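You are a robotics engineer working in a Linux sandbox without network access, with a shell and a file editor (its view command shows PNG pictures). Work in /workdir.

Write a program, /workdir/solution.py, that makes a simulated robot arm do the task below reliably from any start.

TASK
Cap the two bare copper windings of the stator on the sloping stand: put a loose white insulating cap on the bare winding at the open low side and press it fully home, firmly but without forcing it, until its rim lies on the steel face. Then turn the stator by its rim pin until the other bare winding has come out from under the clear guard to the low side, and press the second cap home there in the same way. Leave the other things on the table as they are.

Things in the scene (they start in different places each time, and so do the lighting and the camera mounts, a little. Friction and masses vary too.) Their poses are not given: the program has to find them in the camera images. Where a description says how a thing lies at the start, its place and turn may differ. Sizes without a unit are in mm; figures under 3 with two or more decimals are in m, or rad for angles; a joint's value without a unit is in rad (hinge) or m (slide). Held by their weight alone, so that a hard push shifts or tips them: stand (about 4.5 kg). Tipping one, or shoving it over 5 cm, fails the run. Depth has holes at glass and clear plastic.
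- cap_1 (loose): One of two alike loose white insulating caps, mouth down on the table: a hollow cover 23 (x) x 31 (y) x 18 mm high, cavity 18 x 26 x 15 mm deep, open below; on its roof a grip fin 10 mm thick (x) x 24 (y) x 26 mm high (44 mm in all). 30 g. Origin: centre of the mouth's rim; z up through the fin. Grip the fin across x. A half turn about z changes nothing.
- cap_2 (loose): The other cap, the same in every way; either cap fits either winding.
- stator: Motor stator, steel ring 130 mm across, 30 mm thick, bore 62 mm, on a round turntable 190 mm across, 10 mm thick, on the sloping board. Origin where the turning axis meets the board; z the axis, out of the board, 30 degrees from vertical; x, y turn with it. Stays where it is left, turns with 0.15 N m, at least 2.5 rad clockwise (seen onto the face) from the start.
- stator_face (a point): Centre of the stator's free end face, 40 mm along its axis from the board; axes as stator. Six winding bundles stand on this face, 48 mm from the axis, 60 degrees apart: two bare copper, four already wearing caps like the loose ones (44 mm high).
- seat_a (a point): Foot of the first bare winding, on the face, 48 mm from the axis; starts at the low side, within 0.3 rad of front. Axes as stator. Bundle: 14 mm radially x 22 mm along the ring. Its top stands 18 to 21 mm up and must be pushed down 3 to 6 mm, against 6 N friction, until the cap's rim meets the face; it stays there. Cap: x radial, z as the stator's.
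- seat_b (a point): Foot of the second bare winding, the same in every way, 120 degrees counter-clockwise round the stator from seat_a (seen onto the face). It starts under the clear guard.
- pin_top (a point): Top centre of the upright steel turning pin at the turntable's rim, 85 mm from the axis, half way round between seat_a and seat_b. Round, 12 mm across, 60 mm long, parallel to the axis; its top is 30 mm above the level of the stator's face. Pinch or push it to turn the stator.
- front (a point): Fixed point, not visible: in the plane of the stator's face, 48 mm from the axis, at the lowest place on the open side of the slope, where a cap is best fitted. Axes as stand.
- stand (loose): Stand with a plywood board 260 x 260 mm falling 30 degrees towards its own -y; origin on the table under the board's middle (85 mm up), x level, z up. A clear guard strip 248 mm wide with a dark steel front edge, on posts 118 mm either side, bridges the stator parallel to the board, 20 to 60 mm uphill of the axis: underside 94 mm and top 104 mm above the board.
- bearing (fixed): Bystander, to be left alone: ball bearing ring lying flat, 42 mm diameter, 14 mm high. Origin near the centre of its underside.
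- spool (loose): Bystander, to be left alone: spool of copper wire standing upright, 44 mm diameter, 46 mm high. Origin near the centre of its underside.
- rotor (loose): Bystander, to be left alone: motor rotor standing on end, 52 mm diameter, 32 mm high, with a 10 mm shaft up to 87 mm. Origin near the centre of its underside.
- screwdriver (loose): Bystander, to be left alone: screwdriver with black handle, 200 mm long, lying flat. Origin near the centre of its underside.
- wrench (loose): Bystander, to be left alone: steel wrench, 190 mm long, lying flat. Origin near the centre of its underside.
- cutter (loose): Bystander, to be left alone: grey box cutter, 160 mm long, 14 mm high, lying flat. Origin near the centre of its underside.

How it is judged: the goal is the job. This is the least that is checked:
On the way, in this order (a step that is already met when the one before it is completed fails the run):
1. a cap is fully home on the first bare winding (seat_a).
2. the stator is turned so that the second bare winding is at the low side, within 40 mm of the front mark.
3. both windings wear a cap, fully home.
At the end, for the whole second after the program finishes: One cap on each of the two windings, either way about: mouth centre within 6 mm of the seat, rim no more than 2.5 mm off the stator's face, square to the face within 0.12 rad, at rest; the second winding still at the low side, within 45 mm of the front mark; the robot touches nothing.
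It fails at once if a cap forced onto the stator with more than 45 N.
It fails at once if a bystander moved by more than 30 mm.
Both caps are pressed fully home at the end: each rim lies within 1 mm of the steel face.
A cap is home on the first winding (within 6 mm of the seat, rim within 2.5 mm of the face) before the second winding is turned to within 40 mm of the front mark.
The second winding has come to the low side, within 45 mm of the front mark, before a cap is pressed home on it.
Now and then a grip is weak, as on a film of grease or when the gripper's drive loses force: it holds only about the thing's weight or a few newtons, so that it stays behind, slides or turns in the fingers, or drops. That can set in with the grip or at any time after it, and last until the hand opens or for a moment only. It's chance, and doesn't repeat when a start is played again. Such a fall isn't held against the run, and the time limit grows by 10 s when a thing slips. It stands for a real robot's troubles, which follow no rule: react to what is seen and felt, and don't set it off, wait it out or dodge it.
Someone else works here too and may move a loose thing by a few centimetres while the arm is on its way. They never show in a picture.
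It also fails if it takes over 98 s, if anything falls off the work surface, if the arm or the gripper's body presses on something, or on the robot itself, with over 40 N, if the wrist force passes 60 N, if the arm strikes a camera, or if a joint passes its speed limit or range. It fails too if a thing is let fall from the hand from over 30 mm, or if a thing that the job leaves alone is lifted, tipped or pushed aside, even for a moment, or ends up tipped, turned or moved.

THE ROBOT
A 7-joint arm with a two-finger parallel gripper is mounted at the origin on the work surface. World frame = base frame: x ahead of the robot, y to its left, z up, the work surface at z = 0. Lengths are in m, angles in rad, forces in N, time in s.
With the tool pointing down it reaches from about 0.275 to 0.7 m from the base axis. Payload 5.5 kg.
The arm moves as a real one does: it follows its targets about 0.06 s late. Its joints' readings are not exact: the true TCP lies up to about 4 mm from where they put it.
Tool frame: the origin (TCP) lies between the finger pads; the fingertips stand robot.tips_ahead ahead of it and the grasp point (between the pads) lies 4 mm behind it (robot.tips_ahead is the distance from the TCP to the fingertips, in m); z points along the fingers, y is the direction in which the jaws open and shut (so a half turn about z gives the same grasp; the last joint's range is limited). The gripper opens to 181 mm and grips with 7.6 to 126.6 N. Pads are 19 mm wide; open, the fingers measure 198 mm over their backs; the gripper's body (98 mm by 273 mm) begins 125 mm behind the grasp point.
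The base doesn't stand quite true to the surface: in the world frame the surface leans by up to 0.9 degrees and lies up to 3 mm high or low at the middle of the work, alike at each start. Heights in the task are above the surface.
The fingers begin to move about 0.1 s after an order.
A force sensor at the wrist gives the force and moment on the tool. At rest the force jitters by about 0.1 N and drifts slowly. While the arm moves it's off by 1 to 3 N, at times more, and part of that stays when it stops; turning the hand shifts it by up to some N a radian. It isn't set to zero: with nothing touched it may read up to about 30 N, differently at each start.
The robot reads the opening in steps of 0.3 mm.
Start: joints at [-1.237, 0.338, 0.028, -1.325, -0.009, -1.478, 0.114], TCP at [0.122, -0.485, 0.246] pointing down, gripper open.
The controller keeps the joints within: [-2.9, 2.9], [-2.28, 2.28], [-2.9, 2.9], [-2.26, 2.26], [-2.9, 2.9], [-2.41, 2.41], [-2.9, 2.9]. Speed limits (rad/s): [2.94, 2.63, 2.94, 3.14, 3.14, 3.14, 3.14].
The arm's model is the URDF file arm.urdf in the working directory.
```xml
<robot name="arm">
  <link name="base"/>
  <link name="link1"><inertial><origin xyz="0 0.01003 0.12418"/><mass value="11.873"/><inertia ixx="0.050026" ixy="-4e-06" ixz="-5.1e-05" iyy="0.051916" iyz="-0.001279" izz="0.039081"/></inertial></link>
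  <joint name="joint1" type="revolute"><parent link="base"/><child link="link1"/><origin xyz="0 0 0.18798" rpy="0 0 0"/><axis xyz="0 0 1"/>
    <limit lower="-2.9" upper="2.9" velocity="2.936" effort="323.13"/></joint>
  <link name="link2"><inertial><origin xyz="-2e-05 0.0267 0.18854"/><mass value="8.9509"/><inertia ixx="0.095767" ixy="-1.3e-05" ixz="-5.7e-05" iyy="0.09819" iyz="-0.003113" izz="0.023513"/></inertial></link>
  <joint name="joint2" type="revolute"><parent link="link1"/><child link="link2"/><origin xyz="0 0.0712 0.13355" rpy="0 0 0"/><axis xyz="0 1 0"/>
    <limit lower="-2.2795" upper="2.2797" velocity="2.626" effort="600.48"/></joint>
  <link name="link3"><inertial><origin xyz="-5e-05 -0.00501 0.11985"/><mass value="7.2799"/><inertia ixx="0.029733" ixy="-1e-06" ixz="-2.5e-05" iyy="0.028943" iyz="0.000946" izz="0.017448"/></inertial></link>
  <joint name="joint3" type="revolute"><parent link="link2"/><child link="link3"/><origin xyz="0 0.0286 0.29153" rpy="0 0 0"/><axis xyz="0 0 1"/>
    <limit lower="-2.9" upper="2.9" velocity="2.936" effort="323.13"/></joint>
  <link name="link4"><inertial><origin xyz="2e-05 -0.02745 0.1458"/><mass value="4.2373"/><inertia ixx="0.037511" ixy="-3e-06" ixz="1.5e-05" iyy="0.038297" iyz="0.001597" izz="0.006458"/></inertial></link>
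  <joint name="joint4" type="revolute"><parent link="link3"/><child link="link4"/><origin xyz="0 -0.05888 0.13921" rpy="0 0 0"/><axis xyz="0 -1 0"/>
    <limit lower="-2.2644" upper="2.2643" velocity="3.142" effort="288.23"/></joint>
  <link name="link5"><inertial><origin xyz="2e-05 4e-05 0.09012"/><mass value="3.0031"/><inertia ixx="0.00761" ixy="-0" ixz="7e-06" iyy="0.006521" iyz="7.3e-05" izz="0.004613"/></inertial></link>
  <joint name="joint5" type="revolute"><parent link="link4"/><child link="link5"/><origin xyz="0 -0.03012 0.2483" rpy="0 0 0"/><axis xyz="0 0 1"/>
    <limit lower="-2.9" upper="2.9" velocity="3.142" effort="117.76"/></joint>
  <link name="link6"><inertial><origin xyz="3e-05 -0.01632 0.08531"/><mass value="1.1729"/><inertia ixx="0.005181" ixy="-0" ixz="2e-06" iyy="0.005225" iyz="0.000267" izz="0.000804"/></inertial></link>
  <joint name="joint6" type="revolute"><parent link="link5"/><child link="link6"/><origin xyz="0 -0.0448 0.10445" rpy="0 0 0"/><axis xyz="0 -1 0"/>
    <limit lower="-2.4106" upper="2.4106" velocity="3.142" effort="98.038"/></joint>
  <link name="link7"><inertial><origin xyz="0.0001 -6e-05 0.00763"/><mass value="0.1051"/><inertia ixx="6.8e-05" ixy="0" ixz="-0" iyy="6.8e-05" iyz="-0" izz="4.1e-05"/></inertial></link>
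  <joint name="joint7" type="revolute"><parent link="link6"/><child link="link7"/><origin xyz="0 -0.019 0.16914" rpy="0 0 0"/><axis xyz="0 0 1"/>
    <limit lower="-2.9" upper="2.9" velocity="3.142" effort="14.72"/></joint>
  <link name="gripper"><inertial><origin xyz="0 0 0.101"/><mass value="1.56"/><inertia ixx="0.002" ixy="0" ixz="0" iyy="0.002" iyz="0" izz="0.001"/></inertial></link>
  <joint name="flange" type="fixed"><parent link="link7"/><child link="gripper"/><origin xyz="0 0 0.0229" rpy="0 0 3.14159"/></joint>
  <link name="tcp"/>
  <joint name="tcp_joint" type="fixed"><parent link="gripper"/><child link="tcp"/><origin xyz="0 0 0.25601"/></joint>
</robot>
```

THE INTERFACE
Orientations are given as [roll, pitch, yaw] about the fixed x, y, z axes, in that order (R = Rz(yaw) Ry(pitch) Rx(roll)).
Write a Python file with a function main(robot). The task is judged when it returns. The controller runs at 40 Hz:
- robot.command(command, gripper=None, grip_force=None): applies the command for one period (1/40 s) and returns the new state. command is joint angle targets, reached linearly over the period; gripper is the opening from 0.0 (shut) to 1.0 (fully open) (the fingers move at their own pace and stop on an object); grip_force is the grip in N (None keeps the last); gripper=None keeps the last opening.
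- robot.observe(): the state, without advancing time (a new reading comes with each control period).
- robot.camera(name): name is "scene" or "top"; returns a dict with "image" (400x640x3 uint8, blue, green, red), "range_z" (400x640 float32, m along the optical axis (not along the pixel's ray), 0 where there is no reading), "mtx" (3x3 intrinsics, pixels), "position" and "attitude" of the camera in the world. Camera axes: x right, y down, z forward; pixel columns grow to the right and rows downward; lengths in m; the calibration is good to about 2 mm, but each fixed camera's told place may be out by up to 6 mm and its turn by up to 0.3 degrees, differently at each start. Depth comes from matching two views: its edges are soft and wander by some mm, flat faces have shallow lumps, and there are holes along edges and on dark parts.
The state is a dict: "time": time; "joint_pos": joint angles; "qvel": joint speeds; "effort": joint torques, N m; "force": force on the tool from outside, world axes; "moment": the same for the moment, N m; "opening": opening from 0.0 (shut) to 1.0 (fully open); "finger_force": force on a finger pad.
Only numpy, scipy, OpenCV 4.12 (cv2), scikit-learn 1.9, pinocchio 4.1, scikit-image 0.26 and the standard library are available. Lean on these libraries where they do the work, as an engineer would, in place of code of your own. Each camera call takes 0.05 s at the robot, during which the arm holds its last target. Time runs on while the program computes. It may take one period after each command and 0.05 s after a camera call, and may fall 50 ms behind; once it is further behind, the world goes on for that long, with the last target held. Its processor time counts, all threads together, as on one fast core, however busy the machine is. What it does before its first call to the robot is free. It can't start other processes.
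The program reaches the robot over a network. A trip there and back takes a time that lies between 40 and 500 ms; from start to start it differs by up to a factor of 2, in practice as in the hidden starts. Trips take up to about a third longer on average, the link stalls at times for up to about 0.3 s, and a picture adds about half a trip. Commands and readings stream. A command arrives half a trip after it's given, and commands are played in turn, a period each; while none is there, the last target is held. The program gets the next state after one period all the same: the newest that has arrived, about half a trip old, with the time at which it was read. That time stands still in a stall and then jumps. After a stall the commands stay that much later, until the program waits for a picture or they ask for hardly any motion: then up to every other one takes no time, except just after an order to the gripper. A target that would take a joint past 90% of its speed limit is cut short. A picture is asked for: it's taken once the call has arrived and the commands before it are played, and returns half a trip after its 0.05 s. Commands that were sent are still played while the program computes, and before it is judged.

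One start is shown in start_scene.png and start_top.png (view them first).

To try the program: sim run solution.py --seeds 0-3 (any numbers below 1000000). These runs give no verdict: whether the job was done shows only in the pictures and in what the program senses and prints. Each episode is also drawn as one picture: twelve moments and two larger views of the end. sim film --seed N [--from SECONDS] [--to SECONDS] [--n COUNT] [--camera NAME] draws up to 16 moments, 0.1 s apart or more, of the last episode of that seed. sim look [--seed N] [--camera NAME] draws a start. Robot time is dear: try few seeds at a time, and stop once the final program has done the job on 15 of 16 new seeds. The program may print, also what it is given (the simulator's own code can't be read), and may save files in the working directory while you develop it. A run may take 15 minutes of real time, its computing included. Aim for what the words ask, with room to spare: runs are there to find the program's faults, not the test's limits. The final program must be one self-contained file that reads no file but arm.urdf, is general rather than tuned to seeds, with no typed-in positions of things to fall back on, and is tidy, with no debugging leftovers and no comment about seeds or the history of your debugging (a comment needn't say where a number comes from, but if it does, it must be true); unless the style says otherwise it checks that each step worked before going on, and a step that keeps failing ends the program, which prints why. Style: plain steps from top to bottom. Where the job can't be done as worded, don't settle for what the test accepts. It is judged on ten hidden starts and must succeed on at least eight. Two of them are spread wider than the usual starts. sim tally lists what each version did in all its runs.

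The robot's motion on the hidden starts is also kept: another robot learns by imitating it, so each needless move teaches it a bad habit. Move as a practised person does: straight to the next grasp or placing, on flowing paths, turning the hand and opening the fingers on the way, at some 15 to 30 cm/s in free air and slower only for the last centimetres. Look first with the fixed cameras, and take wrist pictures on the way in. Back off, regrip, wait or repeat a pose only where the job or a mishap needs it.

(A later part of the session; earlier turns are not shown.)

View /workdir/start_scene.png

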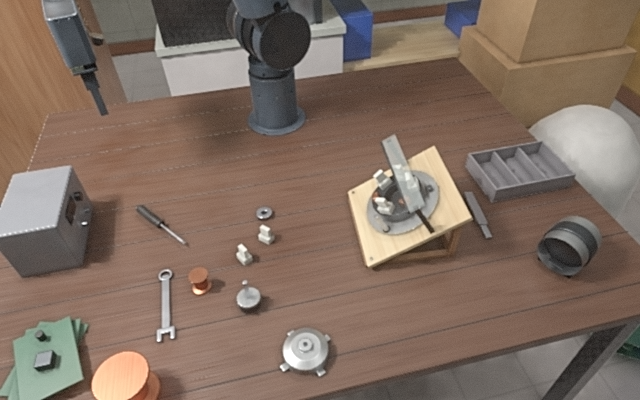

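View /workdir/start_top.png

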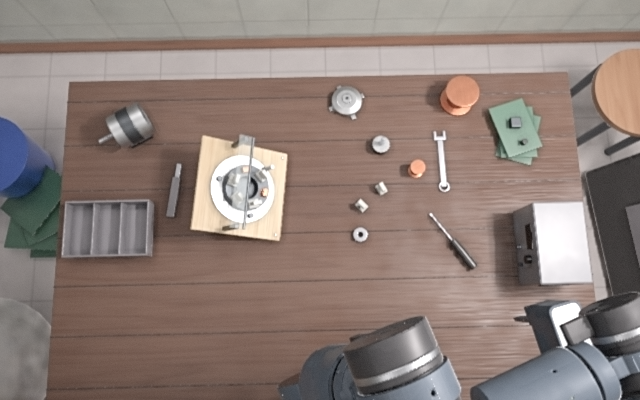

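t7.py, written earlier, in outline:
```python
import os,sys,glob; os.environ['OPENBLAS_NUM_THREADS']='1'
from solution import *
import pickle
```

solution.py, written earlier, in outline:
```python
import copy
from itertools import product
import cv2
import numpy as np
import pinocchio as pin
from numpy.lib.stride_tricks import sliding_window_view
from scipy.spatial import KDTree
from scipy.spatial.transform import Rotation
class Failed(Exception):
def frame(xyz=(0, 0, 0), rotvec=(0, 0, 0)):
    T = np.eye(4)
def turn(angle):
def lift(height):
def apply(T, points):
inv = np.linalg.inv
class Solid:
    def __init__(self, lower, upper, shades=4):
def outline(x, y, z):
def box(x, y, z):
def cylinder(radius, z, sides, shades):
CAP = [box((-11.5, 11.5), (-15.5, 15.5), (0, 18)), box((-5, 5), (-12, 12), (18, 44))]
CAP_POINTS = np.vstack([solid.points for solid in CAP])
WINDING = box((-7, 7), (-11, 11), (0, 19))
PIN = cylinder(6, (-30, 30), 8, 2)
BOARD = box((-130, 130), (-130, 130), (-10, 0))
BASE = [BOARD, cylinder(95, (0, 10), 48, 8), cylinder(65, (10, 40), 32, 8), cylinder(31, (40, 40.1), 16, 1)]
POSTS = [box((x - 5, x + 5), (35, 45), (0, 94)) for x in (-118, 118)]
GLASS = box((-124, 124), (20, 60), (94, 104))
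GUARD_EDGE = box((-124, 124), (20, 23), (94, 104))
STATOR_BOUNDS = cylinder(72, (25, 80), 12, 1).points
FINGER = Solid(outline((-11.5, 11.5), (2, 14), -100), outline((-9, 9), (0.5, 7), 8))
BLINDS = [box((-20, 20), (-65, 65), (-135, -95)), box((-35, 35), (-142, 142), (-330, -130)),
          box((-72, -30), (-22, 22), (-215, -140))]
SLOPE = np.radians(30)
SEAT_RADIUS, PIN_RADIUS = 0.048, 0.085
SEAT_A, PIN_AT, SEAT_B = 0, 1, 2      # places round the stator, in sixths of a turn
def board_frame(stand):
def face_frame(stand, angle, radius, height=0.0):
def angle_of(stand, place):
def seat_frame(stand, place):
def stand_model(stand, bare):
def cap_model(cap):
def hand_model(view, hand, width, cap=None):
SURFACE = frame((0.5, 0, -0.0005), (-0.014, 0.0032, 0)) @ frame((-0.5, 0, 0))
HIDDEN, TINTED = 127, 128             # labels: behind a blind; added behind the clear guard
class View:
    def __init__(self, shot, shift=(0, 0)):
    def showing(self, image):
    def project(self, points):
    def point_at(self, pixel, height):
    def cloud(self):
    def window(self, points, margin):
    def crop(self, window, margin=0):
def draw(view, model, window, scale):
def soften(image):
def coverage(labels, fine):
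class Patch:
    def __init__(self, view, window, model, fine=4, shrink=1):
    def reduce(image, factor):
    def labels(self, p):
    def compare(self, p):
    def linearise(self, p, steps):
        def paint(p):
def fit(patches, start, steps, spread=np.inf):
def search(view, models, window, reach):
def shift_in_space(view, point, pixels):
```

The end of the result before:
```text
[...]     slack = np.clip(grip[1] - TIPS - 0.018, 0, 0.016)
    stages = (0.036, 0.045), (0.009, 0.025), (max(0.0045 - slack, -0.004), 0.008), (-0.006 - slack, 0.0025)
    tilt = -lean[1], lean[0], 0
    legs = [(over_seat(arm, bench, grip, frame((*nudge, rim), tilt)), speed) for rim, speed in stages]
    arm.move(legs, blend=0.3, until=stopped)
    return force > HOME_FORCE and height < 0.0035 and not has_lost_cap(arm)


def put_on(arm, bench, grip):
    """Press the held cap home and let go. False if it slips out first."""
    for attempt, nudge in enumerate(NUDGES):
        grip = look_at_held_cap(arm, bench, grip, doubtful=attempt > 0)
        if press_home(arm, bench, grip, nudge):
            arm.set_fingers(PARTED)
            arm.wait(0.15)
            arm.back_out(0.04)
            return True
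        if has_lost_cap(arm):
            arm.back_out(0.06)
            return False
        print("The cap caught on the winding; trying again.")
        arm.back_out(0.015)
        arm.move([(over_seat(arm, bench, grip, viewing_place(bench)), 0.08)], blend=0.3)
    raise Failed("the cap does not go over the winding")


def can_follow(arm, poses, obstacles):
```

```bash
cd /workdir && cat > t16.py <<'E'
from solution import *
import pickle
np.set_printoptions(precision=3,suppress=True)
for k,tt in ((2525086,2.4),(2965470,2.3),(2649079,2.9)):
    LOG,PICS,EV=pickle.load(open(f'data/r_{k}.pkl','rb'))
    t=np.array([s['time'] for q,g,s in LOG]);i=np.searchsorted(t,tt);X=forward(LOG[i][2]['joint_pos'])[:3,3]
    print(k,X,[np.linalg.norm(X-c[:3,3]).round(3) for c in EV[0]['caps']],'pic',PICS[2][2]['time'], 'start', t[0])
E
python t16.py; grep -rh "was moved" /tmp/bash_jobs.*/*/stdout | grep -o "cap_. was moved.*\|[a-z_0-9]* was moved[^']*" | sort | uniq -c
```

```text
2525086 [ 0.353 -0.27   0.174] [np.float64(0.281), np.float64(0.354)] pic 3.575 start 0.8083
2965470 [ 0.344 -0.245  0.163] [np.float64(0.221), np.float64(0.33)] pic 3.3917 start 0.6833
2649079 [ 0.494 -0.293  0.164] [np.float64(0.276), np.float64(0.227)] pic 4.0667 start 0.7917
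```

```bash
cd /workdir && sim run solution.py --seeds 200-205
```

```text
seed 200: ran (31.9 s, 0.58 s of it while the program computed)
  peaks (forces smoothed over 0.04 s; joint_speed as a share of its limit): {'wrist_N': 27.54, 'joint_speed': 0.5}
  printed:
    The cap slipped out of the fingers.
    Both windings are capped.
seed 201: ran (28.63 s, 0.62 s of it while the program computed)
  peaks (forces smoothed over 0.04 s; joint_speed as a share of its limit): {'wrist_N': 30.42, 'joint_speed': 0.5}
  printed:
    Both windings are capped.
seed 202: ran (28.43 s, 0.94 s of it while the program computed)
  peaks (forces smoothed over 0.04 s; joint_speed as a share of its limit): {'wrist_N': 29.97, 'joint_speed': 0.49}
  printed:
    Both windings are capped.
seed 203: ran (28.11 s, 1.83 s of it while the program computed)
  peaks (forces smoothed over 0.04 s; joint_speed as a share of its limit): {'wrist_N': 29.01, 'joint_speed': 0.2}; upsets: ['cap_1 was moved 23 mm at 2.5 s']
  printed:
    The cap caught on the winding; trying again.
    The cap caught on the winding; trying again.
    The cap caught on the winding; trying again.
    The cap caught on the winding; trying again.
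    The cap caught on the winding; trying again.
    The cap caught on the winding; trying again.
    Stopped: the cap does not go over the winding
seed 204: ran (31.11 s, 0.68 s of it while the program computed)
  peaks (forces smoothed over 0.04 s; joint_speed as a share of its limit): {'wrist_N': 30.6, 'joint_speed': 0.51}
  printed:
    The cap slipped out of the fingers.
    Both windings are capped.
seed 205: ran (28.44 s, 0.65 s of it while the program computed)
  peaks (forces smoothed over 0.04 s; joint_speed as a share of its limit): {'wrist_N': 28.2, 'joint_speed': 0.48}; upsets: ['cap_1 was moved 21 mm at 6.6 s']
  printed:
    Both windings are capped.
seed 200 drawn, picture: /workdir/pics/film_99_200.png
seed 201 drawn, picture: /workdir/pics/film_99_201.png
seed 202 drawn, picture: /workdir/pics/film_99_202.png
seed 203 drawn, picture: /workdir/pics/film_99_203.png
seed 204 drawn, picture: /workdir/pics/film_99_204.png
seed 205 drawn, picture: /workdir/pics/film_99_205.png
6 run
```

View /workdir/pics/film_99_203.png

```bash
cd /workdir && cat solution_dbg.py hook.py > dev.py; sim run dev.py --seeds 203; cat t8.py t5.py
```

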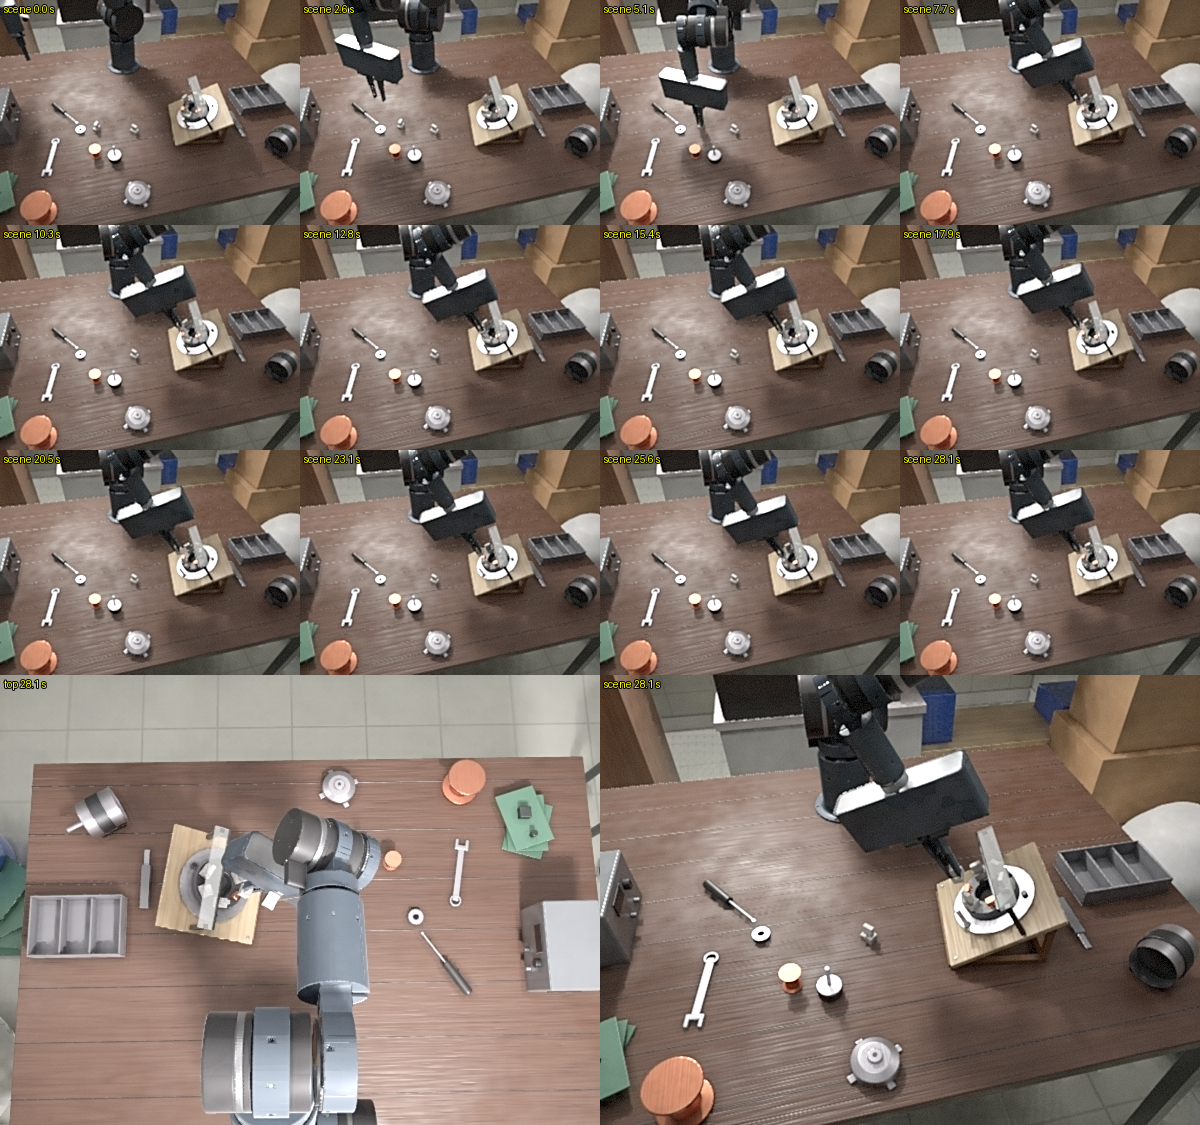

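```text
seed 203: ran (54.9 s, 2.79 s of it while the program computed)
  peaks (forces smoothed over 0.04 s; joint_speed as a share of its limit): {'wrist_N': 37.46, 'joint_speed': 0.49}; upsets: ['cap_1 was moved 23 mm at 2.6 s']
  printed:
    loose [  1.8  -1.1  -0.4  -2.   34.2 -33.7] [0.86 0.85] [0.6  0.85]
    held [ 2.2 -1.2 -0.2 -2.5 34.   0.1] [0.86 0.85]
    press 20.0 5.3 [-0.0003 -0.0008]
    The cap caught on the winding; trying again.
    loose [  0.4   0.9  -0.8  -3.   35.1 -39.9] [0.86 0.85] [0.61 0.86]
    held [ 0.5  1.  -0.5 -2.9 34.   0.1] [0.86 0.84]
    press 14.6 30.1 [-0.0017 -0.0004]
    The cap caught on the winding; trying again.
    loose [ 1.000e-01  2.000e-01 -9.000e-01 -2.000e+00  3.460e+01 -2.303e+02] [0.83 0.89] [0.63 0.87]
    held [ 1.000e-01  2.000e-01 -9.000e-01 -2.000e+00  3.460e+01 -2.303e+02] [0.83 0.89]
    press 13.8 17.3 [0. 0.]
    The cap caught on the winding; trying again.
    loose [   2.5   -1.6   -0.6   -5.9   28.5 -147.6] [0.87 0.87] [0.63 0.77]
    held [   2.5   -1.6   -0.6   -5.9   28.5 -147.6] [0.87 0.87]
    press 15.4 16.0 [-0. -0.]
    The cap caught on the winding; trying again.
    loose [  -2.9    0.8   -1.    -5.7   30.8 -270.6] [0.86 0.94] [0.65 0.85]
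    held [  -3.2    0.4   -0.3   -5.4   28.5 -147.6] [0.87 0.87]
    press 0.5 13.1 [-0.0176 -0.0054]
    felt 0.038320286494504696 False
    loose [ -0.4  -0.8  -0.7   0.4  35.3 -27. ] [0.87 0.82] [0.62 0.85]
    held [-0.2 -0.6 -0.6  0.5 34.  -0.2] [0.87 0.82]
    press 20.2 6.0 [0.0018 0.0012]
    The cap caught on the winding; trying again.
    loose [  0.2   1.7  -1.5   0.3  35.9 -19.8] [0.88 0.81] [0.62 0.85]
    held [ 1.1  1.7 -0.8  0.3 34.  -0.2] [0.88 0.8 ]
    press 14.4 14.3 [-0.0033  0.0018]
    The cap caught on the winding; trying again.
    loose [-0.6 -0.1 -1.5  0.1 32.2  0.6] [0.86 0.84] [0.61 0.86]
    held [-0.6 -0.8 -0.2 -0.2 34.  -0.2] [0.86 0.84]
    press 13.4 18.4 [ 0.001  -0.0065]
    The cap caught on the winding; trying again.
    loose [  0.5   0.6  -1.   -1.   33.2 -25.6] [0.86 0.84] [0.62 0.86]
    held [ 0.9  0.2 -0.4 -1.8 34.  -0.2] [0.86 0.84]
    press 10.7 22.4 [-0.0005  0.0041]
    The cap caught on the winding; trying again.
    loose [-0.8  0.5 -1.1 -1.7 31.3  2.8] [0.84 0.87] [0.6  0.88]
    held [-1.1 -0.1  0.1 -1.9 34.  -0.2] [0.83 0.86]
    press -3.7 13.6 [-0.0043 -0.0019]
    capped 1.492051494512861 1.266561593409993
    Both windings are capped.
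    key 2808819
seed 203 drawn, picture: /workdir/pics/film_100_203.png
1 run
from t7 import *
import solution
for f in sorted(glob.glob('data/r_*.pkl'),key=os.path.getmtime)[-9:]:
    LOG,PICS,EV=pickle.load(open(f,'rb'))
    for j,e in enumerate(EV):
        if e['name']!='look_at_held_cap' or 'stand1' not in e: continue
        stand,grip,bare=e['stand1'],e['ret'],e['bare']
        P=PICS[e['p0']:e['p0']+2];views=[View(c,e['shifts'][n]) for n,c,st,i in P]
        hand=frame(e['offset1'])@forward(P[1][2]['joint_pos']);seat=seat_frame(stand,bare[0]);cap0=hand@held_cap(grip)
        h0=frame(np.r_[e['offset1'][:2],0])@forward(P[1][2]['joint_pos'])
        def model(view,p):
            m=frame(p[:3])@h0; return stand_model(stand,bare)+hand_model(view,m,FIN,m@held_cap(p[3:]))
        b=apply(hand,box((-18,18),(-14,14),(-35,42)).points);out=[]
        for vs in ([views[0]],[views[1]],views):
            PP=[Patch(v,v.window(b,4),model,fine=6) for v in vs]
            p,sc=fit(PP,[0,0,0,grip[0],.034,0],(.001,.001,.001,.001,0,0),(.004,.004,.0004,.004,1,1))
            out.append(((frame(p[:3])@h0@held_cap(p[3:]))-cap0)[:3,3]@seat[:3,:3]*1000)
        print(f[7:-4],'scene',out[0],'top',out[1],'both',out[2],[round(float(x.trust),2) for x in PP],EV[j+1].get('ret'))
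import os,sys,glob; os.environ['OPENBLAS_NUM_THREADS']='1'
from solution import *
from plot import plot
import pickle
np.set_printoptions(precision=1,suppress=True,linewidth=200)
for f in sorted(glob.glob('data/r_*.pkl'),key=os.path.getmtime)[-int(sys.argv[1]):]:
    LOG,PICS,EV=pickle.load(open(f,'rb'))
    for ev in EV:
        if ev['name']=='press_home':
            grip,n=ev['args'];stand,place=ev['stand'],ev['bare'][0];seat=seat_frame(stand,place);L=LOG[ev['i0']:ev.get('i1')+14]
            X=np.array([(inv(seat)@frame(ev['offset'])@forward(s['joint_pos'])@held_cap(grip))[:3,3] for q,g,s in L])*1000-np.r_[n,0]*1000
            F=np.array([s['force'] for q,g,s in L])@seat[:3,:3];F-=F[np.argmax(X[:,2]<28)]
            Q=np.array([q for q,g,s in L]);
            at=lambda h:np.argmax(X[:,2]<h)
            print(f[7:-4],ev.get('ret'),*[X[at(h),:2] for h in (49,36,30,25,20,15)],'F',F[at(12)],F[at(7)],'dq',(Q[-20]-Q[0])[[0,1,3,4,5,6]]*1000)
```

```bash
cd /workdir && cat > t17.py <<'E'
from t7 import *
import solution
LOG,PICS,EV=pickle.load(open(f'data/r_{sys.argv[1]}.pkl','rb'))
e=EV[0];print(e['shifts'],e['stand']*1000)
rows=[]
def plain(v,win,k):return cv2.resize(np.clip(v.crop(win),0,255).astype('uint8'),None,fx=k,fy=k,interpolation=cv2.INTER_CUBIC)
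r=[]
for n,c,st,i in PICS[1::-1]:
    v=View(c,e['shifts'][n]);u=v.project(np.r_[e['stand'][:2],.13]).astype(int);win=(*(u-45),90,90)
    r+=[plain(v,win,5),overlay(v,stand_model(e['stand'],[0,2]),win,5)]
rows.append(np.hstack(r))
L=[e for e in EV if e['name']=='look_at_held_cap']
for e in (L[0],L[5]):
    P=PICS[e['p0']:e['p0']+2];hand=frame(e['offset1'])@forward(P[1][2]['joint_pos']);r=[]
    for n,c,st,i in P:
        v=View(c,e['shifts'][n]);u=v.project(seat_frame(e['stand1'],e['bare'][0])[:3,3]+[0,0,.03]).astype(int);win=(*(u-45),90,90)
        r+=[plain(v,win,5),overlay(v,stand_model(e['stand1'],e['bare'])+hand_model(v,hand,FIN,hand@held_cap(e['ret'])),win,5)]
    rows.append(np.hstack(r))
for e in L: print(e['stand1']*1000,e['offset1']*1000)
cv2.imwrite('a.png',np.vstack(rows))
E
python t17.py 2808819; python t5.py 1; python t8.py | tail -12
```

View /workdir/a.png

```text
{'top': array([ 0., -0.]), 'scene': array([-0.,  0.])} [ 572.9  258.4 -161.4 -135.6]
[ 572.9  257.6 -161.4 -133.2] [ 2.4 -1.7 -0.2]
[ 573.1  257.3 -161.4 -137.3] [ 2.9 -0.8 -0.5]
[ 573.   257.1 -161.4 -135.3] [ 3.  -0.6 -0.9]
[ 573.2  256.7 -161.4 -133.8] [ 5.5 -2.2 -0.6]
[ 573.2  256.8 -161.4 -129.4] [ 2.3 -1.8 -0.3]
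[  573.4   256.9  -161.4 -2102.3] [ 1.6 -1.8 -0.6]
[  573.4   256.9  -161.4 -2109. ] [ 2.7 -0.1 -0.8]
[  573.4   256.9  -161.4 -2114.7] [ 2.1 -0.9 -0.2]
[  573.4   257.   -161.4 -2118.7] [ 3.  -0.7 -0.4]
[  573.3   257.   -161.4 -2123.4] [ 1.9 -0.8  0.1]
2808819 False [-0.4  0.3] [-0.3 -0.2] [-0.1  0.1] [-0.   0.1] [-0.   0.1] [-0.3 -0.3] F [-0.6 -0.1  1. ] [-0.6 -0.1  1. ] dq [  28.5   30.5  -34.5   13.5   70.5 -113.7]
2808819 False [-1.1 -0.2] [1.1 2.6] [0.5 1. ] [0.1 0.4] [0.  0.1] [0.1 0.1] F [-1.6 -2.3 27.8] [-0.2 -0.3 -0.9] dq [  32.7   35.4  -39.3   14.4   80.2 -108.5]
2808819 False [0.8 0.4] [-1.5  4.6] [0.5 3.2] [0.8 1.2] [-0.2  0.5] [-0.1  0.1] F [-0.1 -0.1 17.8] [ 0.4 -0.8  0.6] dq [ 109.3 -153.3 -345.6   36.1  446.  -107.3]
2808819 False [-0.2  3.1] [0.8 1.6] [-1.4  3.5] [-0.5  1.2] [-0.3  0.5] [-0.2  0.8] F [-2.9 -3.2 38.5] [ 0.6 -0.5 -0.5] dq [  -9.6  116.5   51.8   68.3  -26.7 -179. ]
2808819 True [-2.8  4.7] [0.2 2.2] [0. 1.] [ 0.1 -0.1] [-0.   0.1] [ 0.1 -0. ] F [0.7 0.1 0.2] [0.2 0.4 0.4] dq [  51.6   61.8  -49.4   31.2  125.7 -124.8]
2808819 False [0.4 1.1] [-0.6  0.1] [-0.3  0.2] [-0.   0.1] [-0.   0.1] [1.3 0.2] F [ 0.1 -0.6  0.4] [ 0.1 -0.6  0.4] dq [  28.2   30.1  -34.5   15.5   68.  -204.1]
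2808819 False [-1.5  0.8] [1. 3.] [1.2 1.5] [0.4 0.5] [0.1 0.2] [0.1 0.1] F [-4.9 -1.4 31.2] [-0.1 -0.1 -0.6] dq [  32.5   34.8  -39.7   12.2   78.1 -204.9]
2808819 False [0.2 5.4] [0.5 3.3] [0.4 1.3] [0.1 0.5] [-0.   0.2] [-0.   0.1] F [-4.9 -0.1 27.4] [-0.9 -0.5 -0.7] dq [  35.2   38.2  -42.3   18.8   92.8 -209.2]
2808819 False [-0.9  6.4] [0.7 3.4] [0.5 1.2] [0.2 0.5] [-0.   0.2] [0. 0.] F [-0.1 -0.6  0.9] [ 0.7 -0.7  0.4] dq [  36.2   39.4  -43.3   17.2   84.6 -210.5]
2808819 True [-2.7  5.9] [0.7 3.2] [1.3 1.5] [0.5 0.5] [0.1 0.2] [0.1 0.1] F [ 0.5 -0.1 -0.5] [-0.5 -0.1 -0.2] dq [  49.7   55.8  -57.2   21.1  123.  -213.9]
2663209 scene [ 0.9 -0.9  0.3] top [-0.4  0.2 -0.7] both [ 0.1 -0.   0. ] [0.98, 0.78] True
2663209 scene [ 1.1 -1.5  0.1] top [-0.5  0.2 -0.8] both [0.1 0.1 0.1] [0.99, 0.74] True
2808819 scene [-0.2  0.5  0.3] top [-1.2 -0.2 -0.5] both [-0.   0.1 -0. ] [0.67, 0.57] False
2808819 scene [-0.3  0.9  0.6] top [-5.2 -6.1 -2.6] both [-0.   0.1  0.1] [0.68, 0.56] False
2808819 scene [2.  2.8 1.6] top [-3.2  1.9 -1.8] both [0.7 6.  0.9] [0.63, 0.56] False
2808819 scene [ 1.8 -1.7 -4.1] top [ 0.3  5.9 -4.2] both [ 1.7 -1.6 -4.2] [0.69, 0.68] False
2808819 scene [ 1.4  0.1 -4.6] top [-2.4 -1.6 -7.1] both [ 2.2 -1.8 -4.6] [0.63, 0.79] True
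2808819 scene [-0.1  1.2  0.5] top [-7.1 -4.6 -3.3] both [-0.   0.4  0.1] [0.65, 0.51] False
2808819 scene [-0.2  2.   0.9] top [-5.5 -5.7 -2. ] both [-0.1  0.7  0.2] [0.69, 0.56] False
2808819 scene [0.1 0.4 0.4] top [-5.5 -3.8 -2.9] both [0.2 0.  0.1] [0.66, 0.58] False
2808819 scene [-0.1  0.3  0.4] top [-4.7 -4.  -2.5] both [-0.   0.   0.1] [0.64, 0.55] False
2808819 scene [ 0.4 -0.7  0.3] top [-3.8 -0.9 -2.5] both [ 0.2 -0.2  0.1] [0.62, 0.64] True
```

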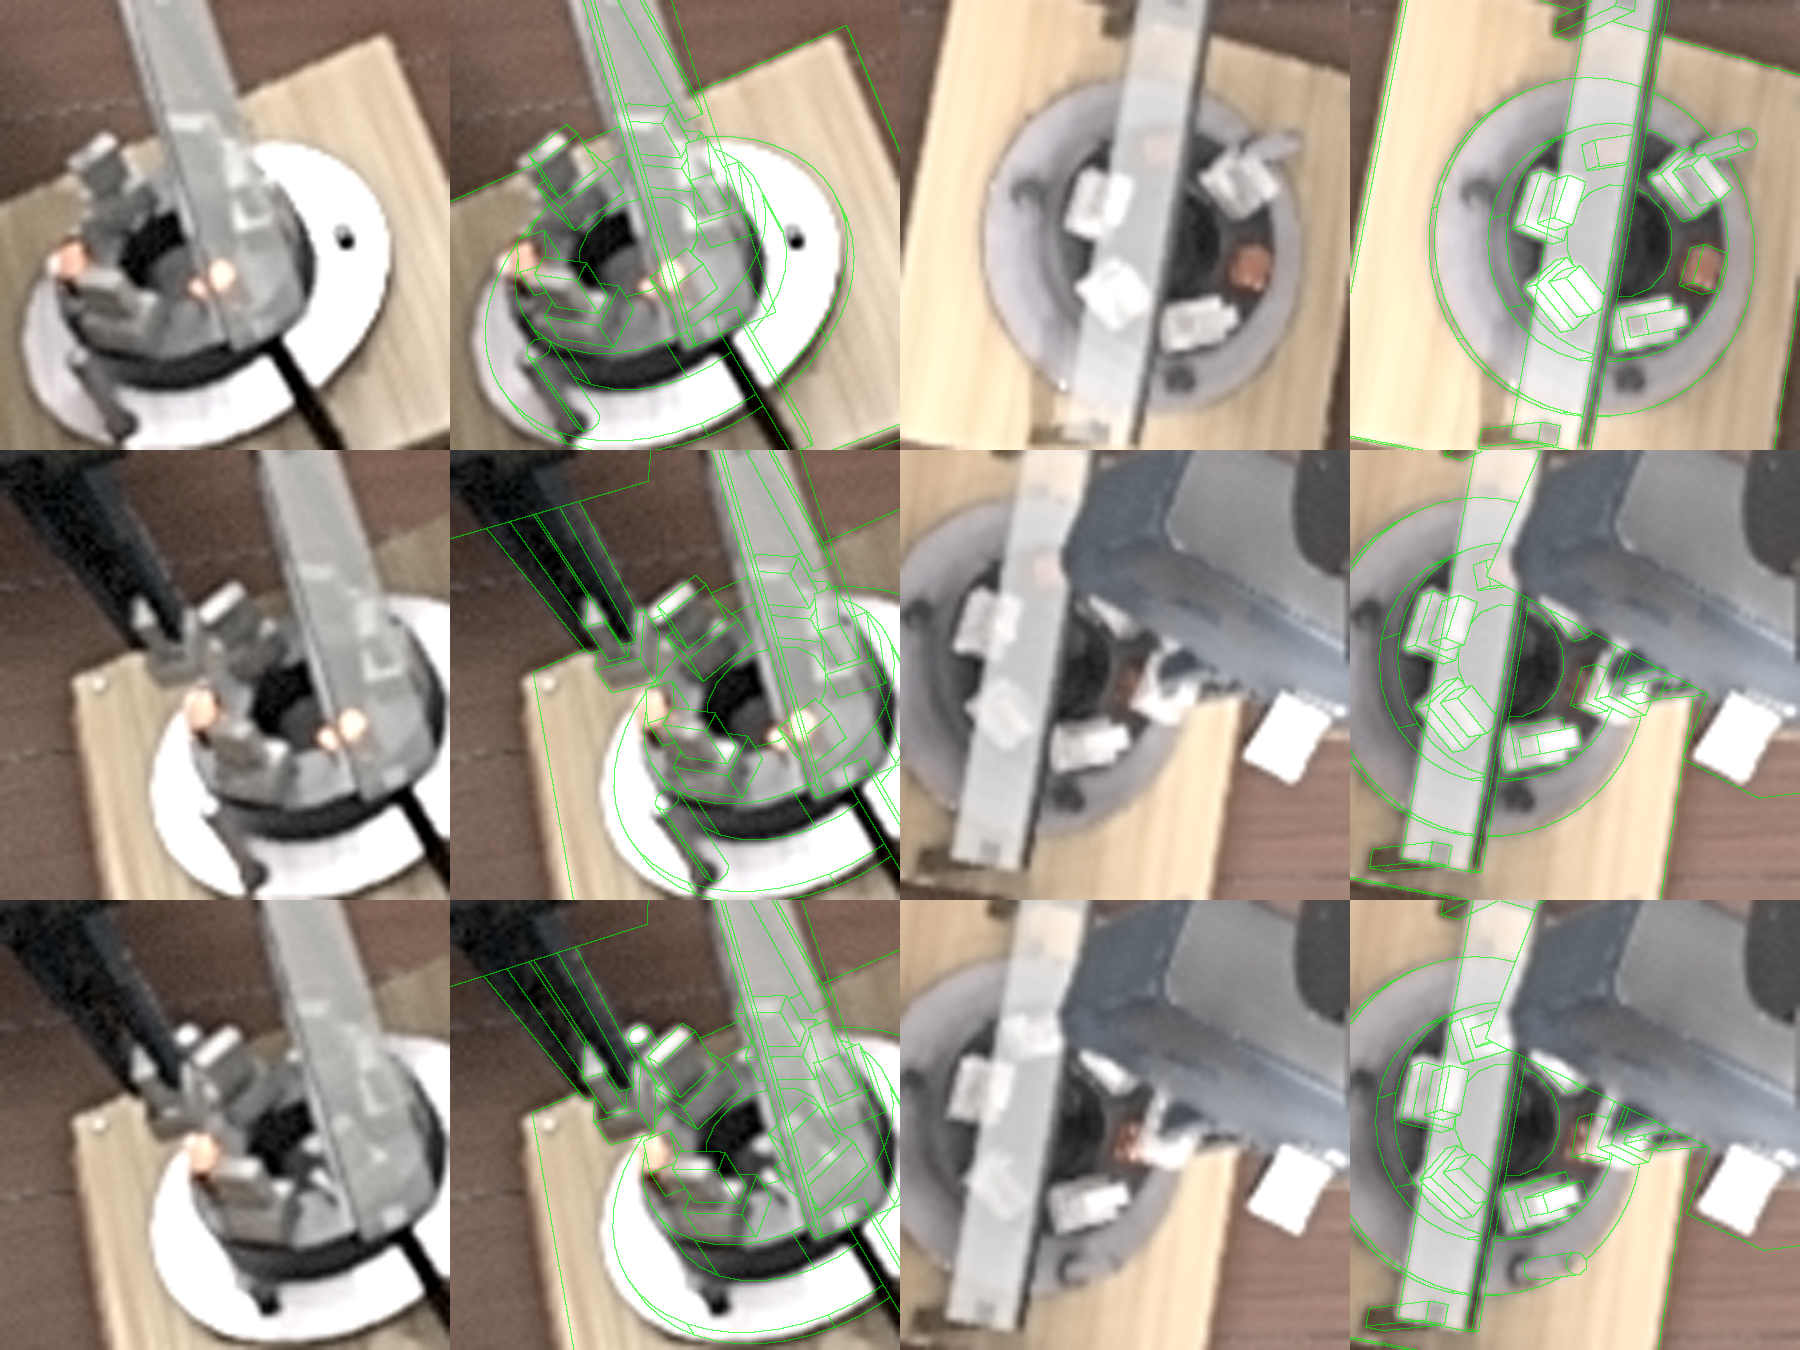

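```bash
cd /workdir && cat > t18.py <<'E'
from t7 import *
import solution
LOG,PICS,EV=pickle.load(open(f'data/r_{sys.argv[1]}.pkl','rb'))
f=solution.fit;solution.fit=lambda *a:(r:=f(*a),print(np.array(a[1])*1000,r[0]*1000,r[1]))[0]
top,sc=View(PICS[0][1]),View(PICS[1][1])
stand,sh=find_stand(top,sc,[0,2]);print({k:v*1000 for k,v in sh.items()})
model=lambda v,s:stand_model(s,[0,2])
st=stand.copy();st[:2]-=sh['top']
for P in (Patch(sc,sc.window(apply(board_frame(st),BOARD.points),9),model,shrink=2),Patch(sc,sc.window(apply(board_frame(st),STATOR_BOUNDS),2),model)):
  for dx in range(-12,13,3):
    print(dx,[ (P.compare(st+(dx/1e3,dy/1e3,0,0)),int(P.score*100))[1] for dy in range(-18,19,3)])
E
python t18.py 2808819
```

```text
[ 566.7  262.2 -159.8  -80. ] [ 568.9  262.4 -161.4 -108.7] [np.float64(0.8035895348856108)]
[ 568.9  262.4 -161.4 -108.7] [ 569.7  261.5 -161.4 -137.8] [np.float64(0.9067451928682133)]
[ 569.7  261.5 -161.4 -137.8] [ 571.2  259.5 -161.4 -137.8] [np.float64(0.6374267914402302)]
[ 571.2  259.5 -161.4 -137.8] [ 576.2  255.3 -161.4 -133.4] [np.float64(0.5213634087077567)]
{'top': array([ 3.2, -3.1]), 'scene': array([-3.2,  3.1])}
-12 [54, 55, 56, 56, 56, 55, 54, 53, 52, 51, 51, 51, 50]
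-9 [54, 57, 59, 59, 58, 56, 55, 54, 54, 53, 53, 53, 52]
-6 [57, 61, 63, 62, 61, 59, 57, 56, 56, 55, 54, 54, 53]
-3 [62, 65, 67, 66, 63, 61, 60, 58, 57, 56, 55, 54, 53]
0 [66, 69, 70, 68, 65, 63, 61, 59, 58, 56, 54, 53, 52]
3 [69, 71, 72, 70, 67, 64, 62, 60, 57, 55, 54, 53, 52]
6 [71, 73, 73, 72, 69, 65, 62, 59, 57, 55, 53, 52, 52]
9 [73, 75, 76, 74, 69, 65, 61, 59, 56, 54, 53, 51, 51]
12 [72, 76, 77, 74, 69, 64, 60, 57, 54, 53, 51, 50, 49]
-12 [39, 36, 32, 29, 29, 31, 31, 28, 26, 26, 27, 29, 32]
-9 [34, 34, 33, 31, 31, 33, 32, 29, 26, 27, 29, 30, 32]
-6 [38, 39, 39, 36, 35, 35, 33, 29, 27, 28, 30, 31, 35]
-3 [44, 46, 47, 43, 40, 39, 35, 32, 30, 30, 33, 34, 37]
0 [51, 55, 57, 50, 47, 44, 40, 36, 33, 33, 35, 36, 40]
3 [60, 65, 66, 58, 54, 50, 46, 41, 36, 35, 35, 36, 41]
6 [66, 72, 72, 63, 57, 51, 45, 40, 36, 35, 34, 36, 40]
9 [70, 75, 75, 64, 54, 46, 41, 37, 34, 33, 33, 35, 37]
12 [70, 75, 72, 59, 48, 41, 37, 35, 33, 33, 33, 33, 35]
```

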